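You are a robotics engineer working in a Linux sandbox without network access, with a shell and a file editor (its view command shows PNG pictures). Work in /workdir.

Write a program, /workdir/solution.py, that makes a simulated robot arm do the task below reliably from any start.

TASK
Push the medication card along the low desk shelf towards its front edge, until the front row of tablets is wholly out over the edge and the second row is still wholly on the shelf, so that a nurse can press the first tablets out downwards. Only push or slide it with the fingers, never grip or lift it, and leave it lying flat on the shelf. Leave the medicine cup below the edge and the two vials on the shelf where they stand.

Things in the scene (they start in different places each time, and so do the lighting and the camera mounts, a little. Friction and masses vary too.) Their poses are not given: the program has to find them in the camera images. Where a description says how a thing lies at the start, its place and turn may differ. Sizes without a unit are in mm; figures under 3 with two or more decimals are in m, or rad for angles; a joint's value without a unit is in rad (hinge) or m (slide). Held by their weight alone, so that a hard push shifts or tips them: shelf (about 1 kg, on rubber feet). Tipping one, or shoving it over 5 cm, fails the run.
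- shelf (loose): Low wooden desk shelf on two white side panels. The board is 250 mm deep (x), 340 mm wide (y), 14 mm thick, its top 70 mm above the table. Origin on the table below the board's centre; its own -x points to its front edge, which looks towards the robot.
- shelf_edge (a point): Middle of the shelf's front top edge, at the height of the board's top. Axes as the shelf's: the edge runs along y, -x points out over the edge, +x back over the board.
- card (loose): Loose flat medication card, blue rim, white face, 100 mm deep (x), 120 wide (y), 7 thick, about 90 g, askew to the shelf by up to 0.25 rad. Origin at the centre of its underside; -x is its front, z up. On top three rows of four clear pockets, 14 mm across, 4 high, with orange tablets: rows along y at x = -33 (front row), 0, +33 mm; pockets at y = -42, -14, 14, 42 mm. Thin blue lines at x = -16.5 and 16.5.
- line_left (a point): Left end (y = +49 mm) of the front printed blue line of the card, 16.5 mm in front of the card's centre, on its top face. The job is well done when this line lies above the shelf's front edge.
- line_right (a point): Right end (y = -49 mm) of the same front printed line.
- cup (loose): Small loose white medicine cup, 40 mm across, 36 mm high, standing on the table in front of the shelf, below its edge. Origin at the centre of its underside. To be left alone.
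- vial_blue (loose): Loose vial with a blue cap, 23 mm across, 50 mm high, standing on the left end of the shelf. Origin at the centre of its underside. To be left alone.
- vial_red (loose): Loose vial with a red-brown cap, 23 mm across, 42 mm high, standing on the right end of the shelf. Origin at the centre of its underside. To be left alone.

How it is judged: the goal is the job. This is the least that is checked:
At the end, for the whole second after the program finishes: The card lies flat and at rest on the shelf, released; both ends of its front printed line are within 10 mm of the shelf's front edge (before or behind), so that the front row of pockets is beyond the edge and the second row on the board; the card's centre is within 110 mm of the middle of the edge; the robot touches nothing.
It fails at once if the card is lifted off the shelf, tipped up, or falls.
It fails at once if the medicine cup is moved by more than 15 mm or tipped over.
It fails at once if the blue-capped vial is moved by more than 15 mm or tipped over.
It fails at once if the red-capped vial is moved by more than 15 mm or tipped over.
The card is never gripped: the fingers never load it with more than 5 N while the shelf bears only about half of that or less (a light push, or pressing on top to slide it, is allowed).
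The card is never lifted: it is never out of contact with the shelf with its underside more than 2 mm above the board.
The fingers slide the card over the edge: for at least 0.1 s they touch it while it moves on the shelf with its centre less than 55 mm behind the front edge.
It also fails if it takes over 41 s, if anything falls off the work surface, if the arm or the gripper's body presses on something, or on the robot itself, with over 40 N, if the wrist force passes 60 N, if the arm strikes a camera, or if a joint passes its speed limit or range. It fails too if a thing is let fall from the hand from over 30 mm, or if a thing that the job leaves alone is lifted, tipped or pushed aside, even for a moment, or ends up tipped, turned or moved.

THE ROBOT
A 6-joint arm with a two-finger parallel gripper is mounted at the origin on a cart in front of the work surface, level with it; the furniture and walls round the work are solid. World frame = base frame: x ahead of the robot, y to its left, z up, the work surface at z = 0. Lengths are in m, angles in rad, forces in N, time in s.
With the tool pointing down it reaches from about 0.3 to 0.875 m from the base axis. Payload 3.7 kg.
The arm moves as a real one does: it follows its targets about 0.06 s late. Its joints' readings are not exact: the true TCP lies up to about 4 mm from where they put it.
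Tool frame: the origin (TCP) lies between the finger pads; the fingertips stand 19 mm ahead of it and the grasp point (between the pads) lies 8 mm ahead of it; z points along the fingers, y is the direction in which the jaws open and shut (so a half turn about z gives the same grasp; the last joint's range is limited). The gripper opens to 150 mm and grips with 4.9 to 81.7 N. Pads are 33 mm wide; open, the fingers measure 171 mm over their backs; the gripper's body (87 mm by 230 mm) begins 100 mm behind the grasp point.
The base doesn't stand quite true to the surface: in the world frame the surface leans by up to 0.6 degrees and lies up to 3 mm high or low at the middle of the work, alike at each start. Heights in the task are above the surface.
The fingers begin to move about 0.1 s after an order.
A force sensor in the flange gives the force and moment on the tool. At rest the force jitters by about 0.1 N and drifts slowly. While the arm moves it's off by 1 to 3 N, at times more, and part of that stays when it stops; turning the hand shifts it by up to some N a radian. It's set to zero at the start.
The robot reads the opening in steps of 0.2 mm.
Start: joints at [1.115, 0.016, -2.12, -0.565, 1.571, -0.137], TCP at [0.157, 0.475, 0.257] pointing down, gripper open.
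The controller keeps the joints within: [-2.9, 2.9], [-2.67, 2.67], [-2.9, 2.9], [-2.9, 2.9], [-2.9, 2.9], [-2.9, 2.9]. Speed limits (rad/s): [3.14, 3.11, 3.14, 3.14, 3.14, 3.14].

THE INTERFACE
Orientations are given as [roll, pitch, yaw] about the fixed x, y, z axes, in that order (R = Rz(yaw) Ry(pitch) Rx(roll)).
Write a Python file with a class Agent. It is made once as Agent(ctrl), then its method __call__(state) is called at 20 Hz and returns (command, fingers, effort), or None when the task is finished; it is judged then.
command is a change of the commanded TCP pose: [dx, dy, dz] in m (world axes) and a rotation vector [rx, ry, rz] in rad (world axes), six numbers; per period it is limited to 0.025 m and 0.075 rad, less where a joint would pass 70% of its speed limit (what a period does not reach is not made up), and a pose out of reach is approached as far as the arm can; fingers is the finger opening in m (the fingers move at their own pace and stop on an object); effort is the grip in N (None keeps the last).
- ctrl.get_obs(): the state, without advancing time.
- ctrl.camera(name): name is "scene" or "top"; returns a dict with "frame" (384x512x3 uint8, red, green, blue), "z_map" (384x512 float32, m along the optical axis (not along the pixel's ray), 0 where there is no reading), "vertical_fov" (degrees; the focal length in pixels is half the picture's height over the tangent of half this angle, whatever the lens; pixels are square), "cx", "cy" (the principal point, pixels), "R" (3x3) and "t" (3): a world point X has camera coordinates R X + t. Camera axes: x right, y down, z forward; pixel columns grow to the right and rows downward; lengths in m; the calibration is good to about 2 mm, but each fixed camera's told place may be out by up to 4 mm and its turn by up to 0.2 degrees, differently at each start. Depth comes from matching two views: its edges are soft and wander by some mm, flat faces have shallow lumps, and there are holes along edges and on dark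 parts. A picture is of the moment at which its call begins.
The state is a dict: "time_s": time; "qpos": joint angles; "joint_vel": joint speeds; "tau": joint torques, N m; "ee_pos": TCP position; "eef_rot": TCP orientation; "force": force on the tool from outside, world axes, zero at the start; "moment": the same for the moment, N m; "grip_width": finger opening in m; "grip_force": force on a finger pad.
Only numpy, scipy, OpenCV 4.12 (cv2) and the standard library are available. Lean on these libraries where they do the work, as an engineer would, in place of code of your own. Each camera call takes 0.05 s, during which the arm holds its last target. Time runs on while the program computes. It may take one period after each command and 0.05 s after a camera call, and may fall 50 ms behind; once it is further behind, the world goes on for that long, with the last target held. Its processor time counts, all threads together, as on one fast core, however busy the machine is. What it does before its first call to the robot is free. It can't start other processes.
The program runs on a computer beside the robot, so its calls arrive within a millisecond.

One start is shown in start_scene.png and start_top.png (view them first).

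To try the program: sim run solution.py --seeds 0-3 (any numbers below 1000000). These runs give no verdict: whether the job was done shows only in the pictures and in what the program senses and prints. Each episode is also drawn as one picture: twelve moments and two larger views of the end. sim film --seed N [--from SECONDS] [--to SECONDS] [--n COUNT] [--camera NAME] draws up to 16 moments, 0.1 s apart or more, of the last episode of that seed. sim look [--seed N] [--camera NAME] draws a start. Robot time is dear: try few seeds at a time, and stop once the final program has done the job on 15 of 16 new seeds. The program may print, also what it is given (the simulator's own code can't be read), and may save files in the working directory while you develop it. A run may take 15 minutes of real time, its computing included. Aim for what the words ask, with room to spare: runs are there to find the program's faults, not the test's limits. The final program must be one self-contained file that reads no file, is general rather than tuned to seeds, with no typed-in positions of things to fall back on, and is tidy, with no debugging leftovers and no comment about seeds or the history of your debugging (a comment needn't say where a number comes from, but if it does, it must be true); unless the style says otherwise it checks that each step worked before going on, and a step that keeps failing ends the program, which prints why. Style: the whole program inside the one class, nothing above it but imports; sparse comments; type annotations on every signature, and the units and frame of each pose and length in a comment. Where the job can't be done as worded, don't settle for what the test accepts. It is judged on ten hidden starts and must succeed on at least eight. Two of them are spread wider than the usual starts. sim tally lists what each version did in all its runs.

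View /workdir/start_scene.png

View /workdir/start_top.png

```bash
cd /workdir; ls -la; sim --help; sim run --help; sim look --help; sim film --help
```

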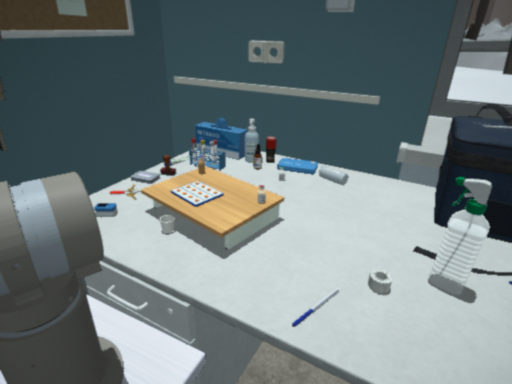

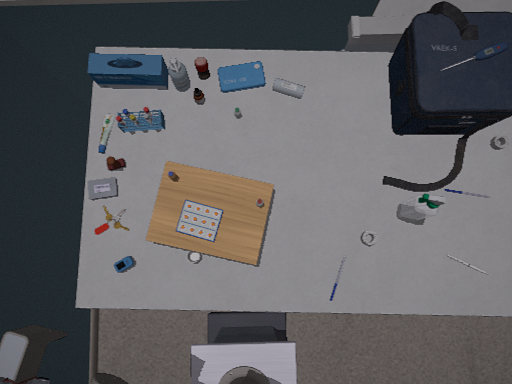

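```text
total 504
drwxr-xr-x  3 agent agent   4096 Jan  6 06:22 .
drwxr-xr-x 23 root  root    4096 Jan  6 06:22 ..
drwxr-xr-x  2 agent agent   4096 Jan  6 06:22 pics
-rw-r--r--  1 agent agent 231073 Jan  1  1970 start_scene.png
-rw-r--r--  1 agent agent 269271 Jan  1  1970 start_top.png
usage: sim [-h] {run,look,film,tally} ...

positional arguments:
  {run,look,film,tally}

options:
  -h, --help            show this help message and exit
usage: sim run [-h] [--seeds SEEDS] [--film] program

positional arguments:
  program

options:
  -h, --help     show this help message and exit
  --seeds SEEDS
  --film
usage: sim look [-h] [--seed SEED] [--camera CAMERA]

options:
  -h, --help       show this help message and exit
  --seed SEED
  --camera CAMERA
usage: sim film [-h] [--seed SEED] [--from START] [--to STOP] [--n N]
                [--camera CAMERA]

options:
  -h, --help       show this help message and exit
  --seed SEED
  --from START
  --to STOP
  --n N
  --camera CAMERA
```

```bash
cd /workdir; mkdir -p data; cat > cap.py <<'E'
import pickle, os, numpy as np
class Agent:
    def __init__(s, ctrl): s.c=ctrl
    def __call__(s, st):
        d={'st':st,'top':[s.c.camera('top') for _ in range(3)],'scene':[s.c.camera('scene') for _ in range(3)]}
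        import uuid,time
        n=len(os.listdir('data'))
        pickle.dump(d,open('data/%02d.pkl'%n,'wb'))
        print(n, st['ee_pos'],st['eef_rot'],d['top'][0]['t'],d['top'][0]['vertical_fov'])
        return None
E
time sim run cap.py --seeds 0-7; ls data pics; python -c "import matplotlib; print('mpl')"; nproc
```

```text
seed 0: ran (1.6 s)
  peaks (forces smoothed over 0.04 s; joint_speed as a share of its limit): {'wrist_N': 0.02, 'joint_speed': 0.0}
  printed:
    2 [0.15646267 0.47434351 0.25677422] [-3.14134321e+00  1.75616297e-03  1.25202211e+00] [-0.03188168  0.60073909  1.31043293] 47.768348972414486
seed 1: ran (1.6 s)
  peaks (forces smoothed over 0.04 s; joint_speed as a share of its limit): {'wrist_N': 0.02, 'joint_speed': 0.0}
  printed:
    1 [0.15645221 0.47434144 0.25676042] [-3.14133641e+00  1.77509282e-03  1.25199751e+00] [-0.03852093  0.57092741  1.32148998] 47.768348972414486
seed 2: ran (1.6 s)
  peaks (forces smoothed over 0.04 s; joint_speed as a share of its limit): {'wrist_N': 0.02, 'joint_speed': 0.0}
  printed:
    3 [0.15644672 0.47434336 0.256762  ] [-3.14135195e+00  1.78165994e-03  1.25200565e+00] [-0.02483778  0.58554438  1.33875289] 47.768348972414486
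seed 3: ran (1.6 s)
  peaks (forces smoothed over 0.04 s; joint_speed as a share of its limit): {'wrist_N': 0.02, 'joint_speed': 0.0}
  printed:
    0 [0.15644254 0.47433984 0.2567564 ] [-3.14131441e+00  1.78714062e-03  1.25201102e+00] [-0.03312092  0.58312316  1.33950632] 47.768348972414486
seed 4: ran (1.6 s)
  peaks (forces smoothed over 0.04 s; joint_speed as a share of its limit): {'wrist_N': 0.02, 'joint_speed': 0.0}
  printed:
    4 [0.15644813 0.47433892 0.25675769] [-3.14133070e+00  1.79350929e-03  1.25200994e+00] [-0.03338829  0.60783686  1.30301401] 47.768348972414486
seed 5: ran (1.6 s)
  peaks (forces smoothed over 0.04 s; joint_speed as a share of its limit): {'wrist_N': 0.02, 'joint_speed': 0.0}
  printed:
    6 [0.15644928 0.47434656 0.25677103] [-3.14133424e+00  1.74677679e-03  1.25203195e+00] [-0.03413623  0.59247063  1.33292404] 47.768348972414486
seed 6: ran (1.6 s)
  peaks (forces smoothed over 0.04 s; joint_speed as a share of its limit): {'wrist_N': 0.02, 'joint_speed': 0.0}
  printed:
    5 [0.15646457 0.4743359  0.2567685 ] [-3.14135928e+00  1.76483854e-03  1.25197179e+00] [-0.06414545  0.57874106  1.34055932] 47.768348972414486
seed 7: ran (1.6 s)
  peaks (forces smoothed over 0.04 s; joint_speed as a share of its limit): {'wrist_N': 0.02, 'joint_speed': 0.0}
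  printed:
    7 [0.15645806 0.47434312 0.25676233] [-3.14133498e+00  1.76136934e-03  1.25200954e+00] [-0.05669283  0.57958505  1.31341229] 47.768348972414486
8 run
data:
00.pkl
01.pkl
02.pkl
03.pkl
04.pkl
05.pkl
06.pkl
07.pkl

pics:
4

real	0m52.127s
user	0m0.094s
sys	0m0.029s
Traceback (most recent call last):
  File "<string>", line 1, in <module>
    import matplotlib; print('mpl')
    ^^^^^^^^^^^^^^^^^
ModuleNotFoundError: No module named 'matplotlib'
```

```bash
cd /workdir; cat > v.py <<'E'
import pickle,numpy as np,cv2
np.set_printoptions(precision=4,suppress=True)
rows=[];r2=[];r3=[]
for n in range(8):
    d=pickle.load(open('data/%02d.pkl'%n,'rb'))
    for k in('top','scene'):
        c=d[k][0]; print(n,k,-c['R'].T@c['t'],c['R'][2],c['vertical_fov'],c['cx'],c['cy'])
    print(np.abs(d['top'][0]['frame'].astype(int)-d['top'][1]['frame']).mean(), np.median(np.abs(d['top'][0]['z_map']-d['top'][1]['z_map'])))
    rows.append(d['top'][0]['frame'][...,::-1]); r2.append(d['scene'][0]['frame'][...,::-1])
cv2.imwrite('a.png',np.vstack([np.hstack(rows[:3]),np.hstack(rows[3:6]),np.hstack(rows[5:])]))
cv2.imwrite('b.png',np.vstack([np.hstack(r2[:3]),np.hstack(r2[3:6]),np.hstack(r2[5:])]))
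print(d['st'])
E
python v.py; ls -R run* pics
```

View /workdir/a.png

View /workdir/b.png

```text
0 top [ 0.4243 -0.0455  1.3976] [ 0.1153  0.0036 -0.9933] 47.768348972414486 253.94398958945888 197.3785415284384
0 scene [-0.1452 -0.4071  0.52  ] [ 0.7837  0.405  -0.471 ] 60.150952976177365 251.34979072293564 189.54155387848584
1.3069186740451388 0.0036686063
1 top [ 0.4242 -0.0384  1.3756] [ 0.1079 -0.0081 -0.9941] 47.768348972414486 253.94398958945888 197.3785415284384
1 scene [-0.1348 -0.3986  0.5098] [ 0.7915  0.3903 -0.4702] 60.150952976177365 251.34979072293564 189.54155387848584
1.3065626356336806 0.0035551786
2 top [ 0.422  -0.0269  1.3785] [ 0.1325 -0.0018 -0.9912] 47.768348972414486 253.94398958945888 197.3785415284384
2 scene [-0.1501 -0.4164  0.5053] [ 0.79    0.3898 -0.4733] 60.150952976177365 251.34979072293564 189.54155387848584
1.262176513671875 0.0035567284
3 top [ 0.4088 -0.0449  1.4023] [ 0.1277  0.0021 -0.9918] 47.768348972414486 253.94398958945888 197.3785415284384
3 scene [-0.1541 -0.4183  0.5159] [ 0.7888  0.3846 -0.4795] 60.150952976177365 251.34979072293564 189.54155387848584
1.3955451117621527 0.0038056374
4 top [ 0.426  -0.0399  1.3731] [ 0.1343 -0.0092 -0.9909] 47.768348972414486 253.94398958945888 197.3785415284384
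4 scene [-0.1384 -0.3956  0.5297] [ 0.7837  0.3716 -0.4976] 60.150952976177365 251.34979072293564 189.54155387848584
1.440948486328125 0.003723979
5 top [ 0.4086 -0.0586  1.4021] [ 0.1246  0.0055 -0.9922] 47.768348972414486 253.94398958945888 197.3785415284384
5 scene [-0.1327 -0.3902  0.5309] [ 0.7909  0.3818 -0.4782] 60.150952976177365 251.34979072293564 189.54155387848584
1.5088857014973958 0.0038501024
6 top [ 0.3999 -0.0393  1.4026] [ 0.1396 -0.0041 -0.9902] 47.768348972414486 253.94398958945888 197.3785415284384
6 scene [-0.1442 -0.39    0.5074] [ 0.8084  0.3851 -0.4453] 60.150952976177365 251.34979072293564 189.54155387848584
1.478819105360243 0.003918767
7 top [ 0.426  -0.0284  1.3718] [ 0.1133 -0.0274 -0.9932] 47.768348972414486 253.94398958945888 197.3785415284384
7 scene [-0.1635 -0.4114  0.5036] [ 0.8151  0.3775 -0.4395] 60.150952976177365 251.34979072293564 189.54155387848584
1.5455457899305556 0.0038028955
{'time_s': 0.0, 'qpos': array([ 1.1152,  0.0164, -2.1205, -0.5643,  1.5708, -0.1368]), 'joint_vel': array([-0.0012,  0.0002,  0.0001, -0.0004,  0.0026, -0.0018]), 'tau': array([ -0.0806, -17.3358,  16.7426,  -4.7431,  -0.0206,  -0.0158]), 'ee_pos': array([0.1565, 0.4743, 0.2568]), 'eef_rot': array([-3.1413,  0.0018,  1.252 ]), 'force': array([0., 0., 0.]), 'moment': array([ 0.0109, -0.0038, -0.0101]), 'grip_force': 0.0, 'grip_width': 0.149947}
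pics:
ls: cannot access 'run*': No such file or directory
```

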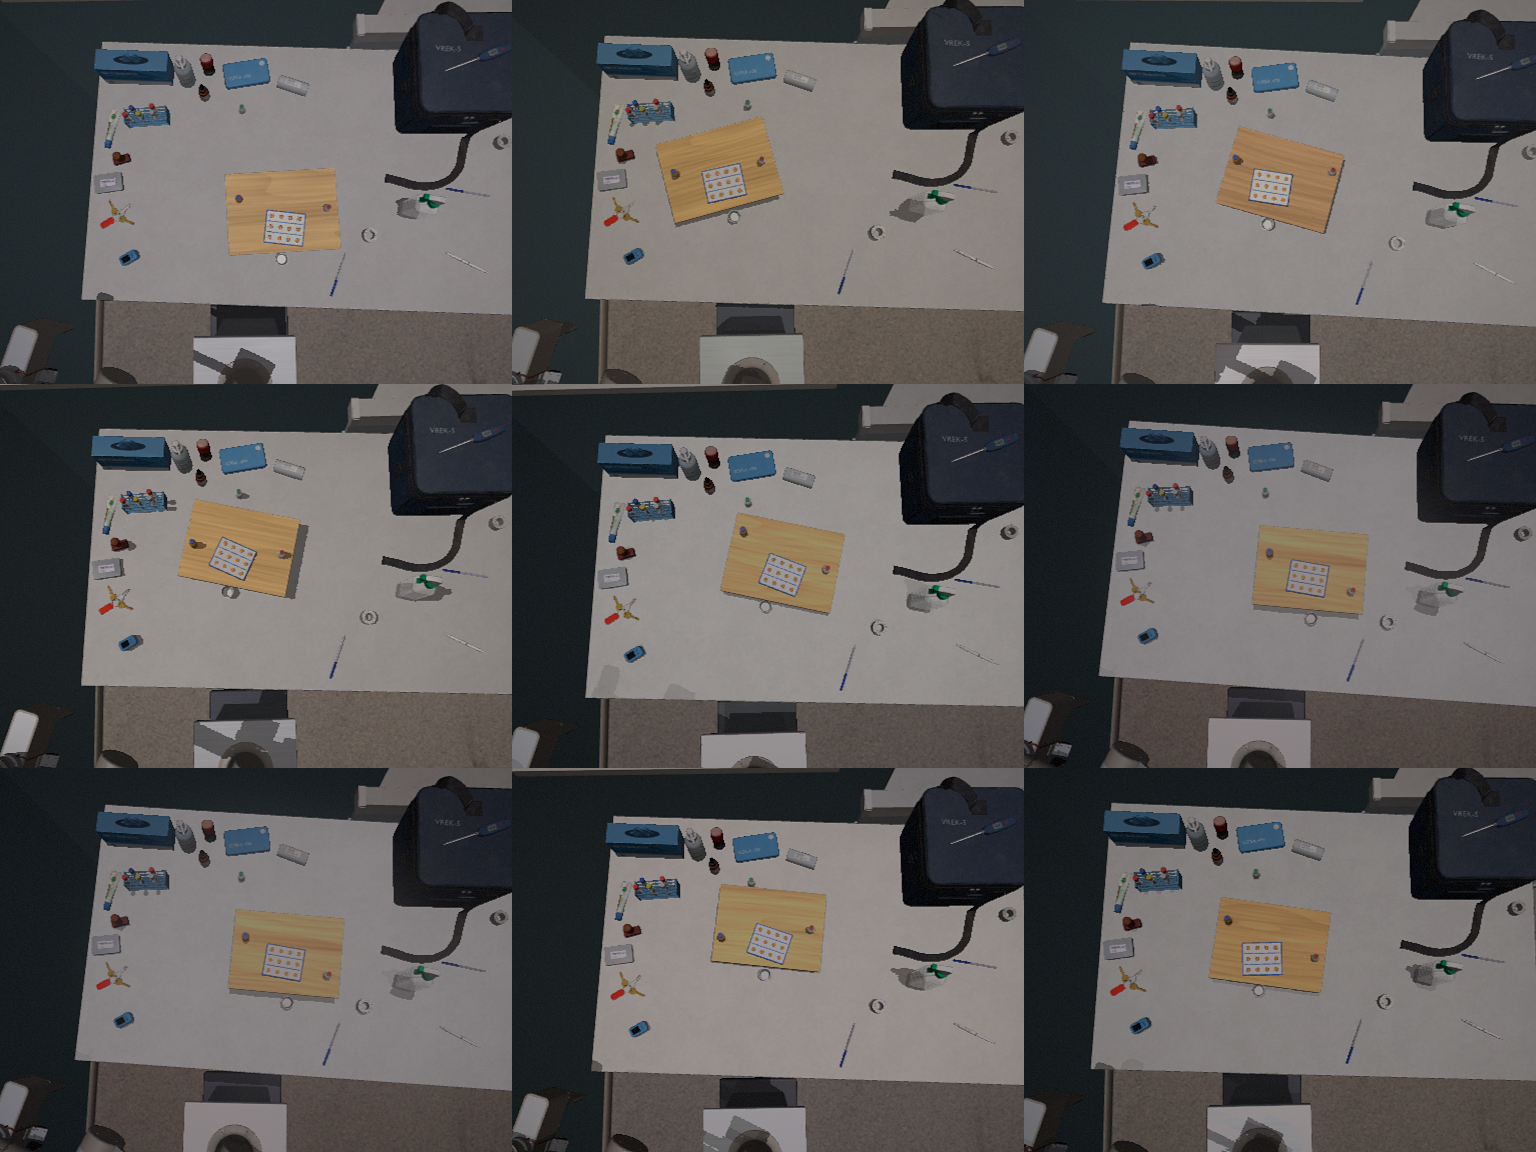

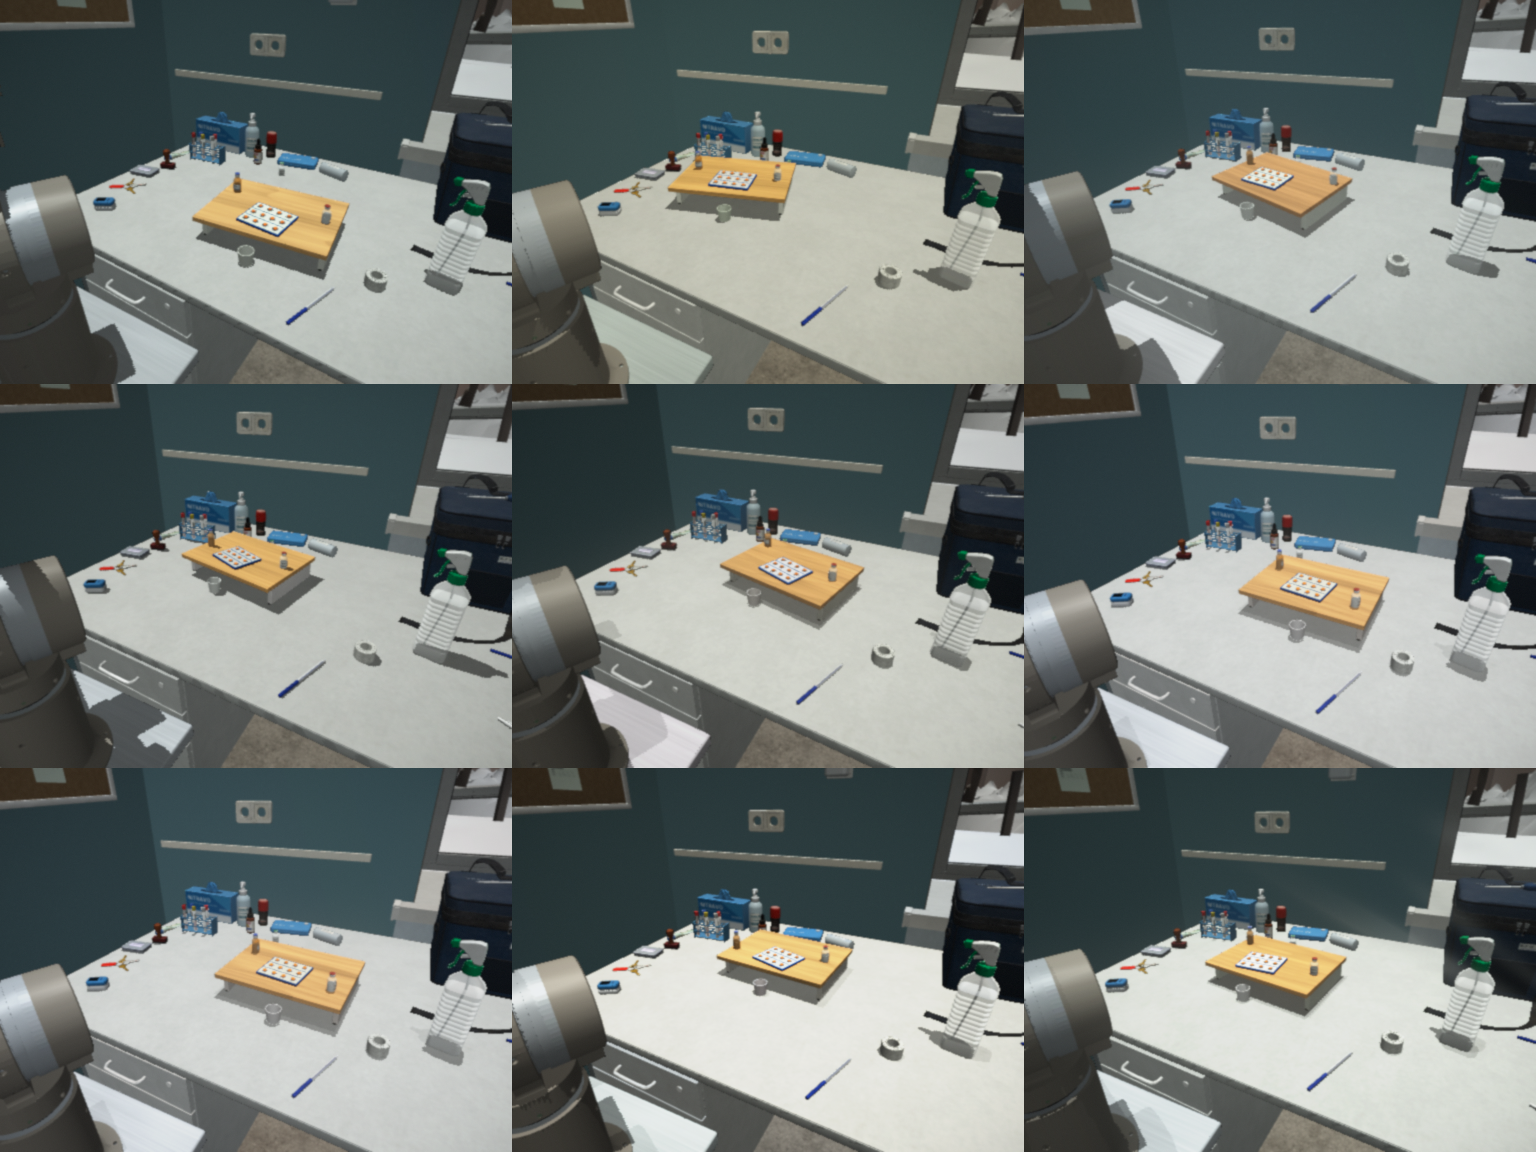

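```bash
cd /workdir; cat > v.py <<'E'
import pickle,numpy as np,cv2
np.set_printoptions(precision=4,suppress=True)
o=[];o2=[];o3=[]
for n in range(8):
    d=pickle.load(open('data/%02d.pkl'%n,'rb'))
    c=d['top'][0]; f=192/np.tan(np.radians(c['vertical_fov']/2))
    im=np.mean([k['frame'] for k in d['top']],0).astype(np.float32)
    v,u=np.mgrid[:384,:512]; z=c['z_map']
    P=(np.dstack([(u-c['cx'])/f*z,(v-c['cy'])/f*z,z])-c['t'])@c['R']
    ch=(im[...,0]-im[...,2])/(im.sum(2)+10)
    m=(ch>0.12)&(abs(P[...,2]-.07)<.025)&(z>0)
    N,L,S,C=cv2.connectedComponentsWithStats(m.astype(np.uint8)); m=L==1+np.argmax(S[1:,4])
    p=P[m]; ce=p.mean(0); A=np.c_[p[:,:2]-ce[:2],np.ones(len(p))]; k=np.linalg.lstsq(A,p[:,2],rcond=None)[0]
    print(n,ce,k,np.std(A@k-p[:,2]),np.median(im[m],0),np.median(ch[m]))
    r,q=np.mgrid[:500,:500]; X=np.dstack([ce[0]+(250-r)*.001,ce[1]+(250-q)*.001,0*r+.07])@c['R'].T+c['t']
    mu=(X[...,0]/X[...,2]*f+c['cx']).astype('f');mv=(X[...,1]/X[...,2]*f+c['cy']).astype('f')
    o.append(cv2.remap(im,mu,mv,cv2.INTER_CUBIC)[...,::-1]*1.3)
    o2.append(cv2.remap(ch,mu,mv,cv2.INTER_CUBIC)*600+100)
    o3.append(cv2.remap(P[...,2].astype('f'),mu,mv,cv2.INTER_NEAREST)*2000)
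cv2.imwrite('a.png',np.vstack([np.hstack(o[:4]),np.hstack(o[4:])]))
cv2.imwrite('b.png',np.vstack([np.hstack(o2[:4]),np.hstack(o3[:4])]))
E
python v.py
```

View /workdir/a.png

View /workdir/b.png

```text
0 [ 0.5447 -0.1237  0.0662] [-0.0071 -0.0052  0.0662] 0.004544689694454569 [170.     136.6667  96.6667] 0.17739272
1 [0.6612 0.0975 0.0731] [-0.0084 -0.0011  0.0731] 0.005013449366927279 [160.3333 126.      79.    ] 0.21660958
2 [ 0.6565 -0.0396  0.0742] [-0.0069  0.0012  0.0742] 0.005132124344207042 [158.6667 122.      86.    ] 0.19280207
3 [ 0.6937 -0.0005  0.0713] [-0.0026  0.0007  0.0713] 0.005329737085129352 [168.6667 133.3333  87.3333] 0.2036728
4 [ 0.6672 -0.1051  0.0641] [-0.0092  0.003   0.0641] 0.004568405902503922 [155.3333 129.6667  88.    ] 0.17531602
5 [ 0.619  -0.1526  0.0716] [-0.0008  0.0036  0.0716] 0.005234876654912366 [143.6667 120.6667  87.3333] 0.15604801
6 [ 0.7177 -0.0563  0.0646] [-0.0052 -0.0003  0.0646] 0.00466240452251016 [155.3333 131.      88.3333] 0.17349607
7 [ 0.6455 -0.0442  0.0695] [-0.0024  0.001   0.0695] 0.004732357145672886 [148.6667 114.6667  74.    ] 0.21407908
[ WARN:0@1.017] global loadsave.cpp:1063 imwrite_ Unsupported depth image for selected encoder is fallbacked to CV_8U.
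```

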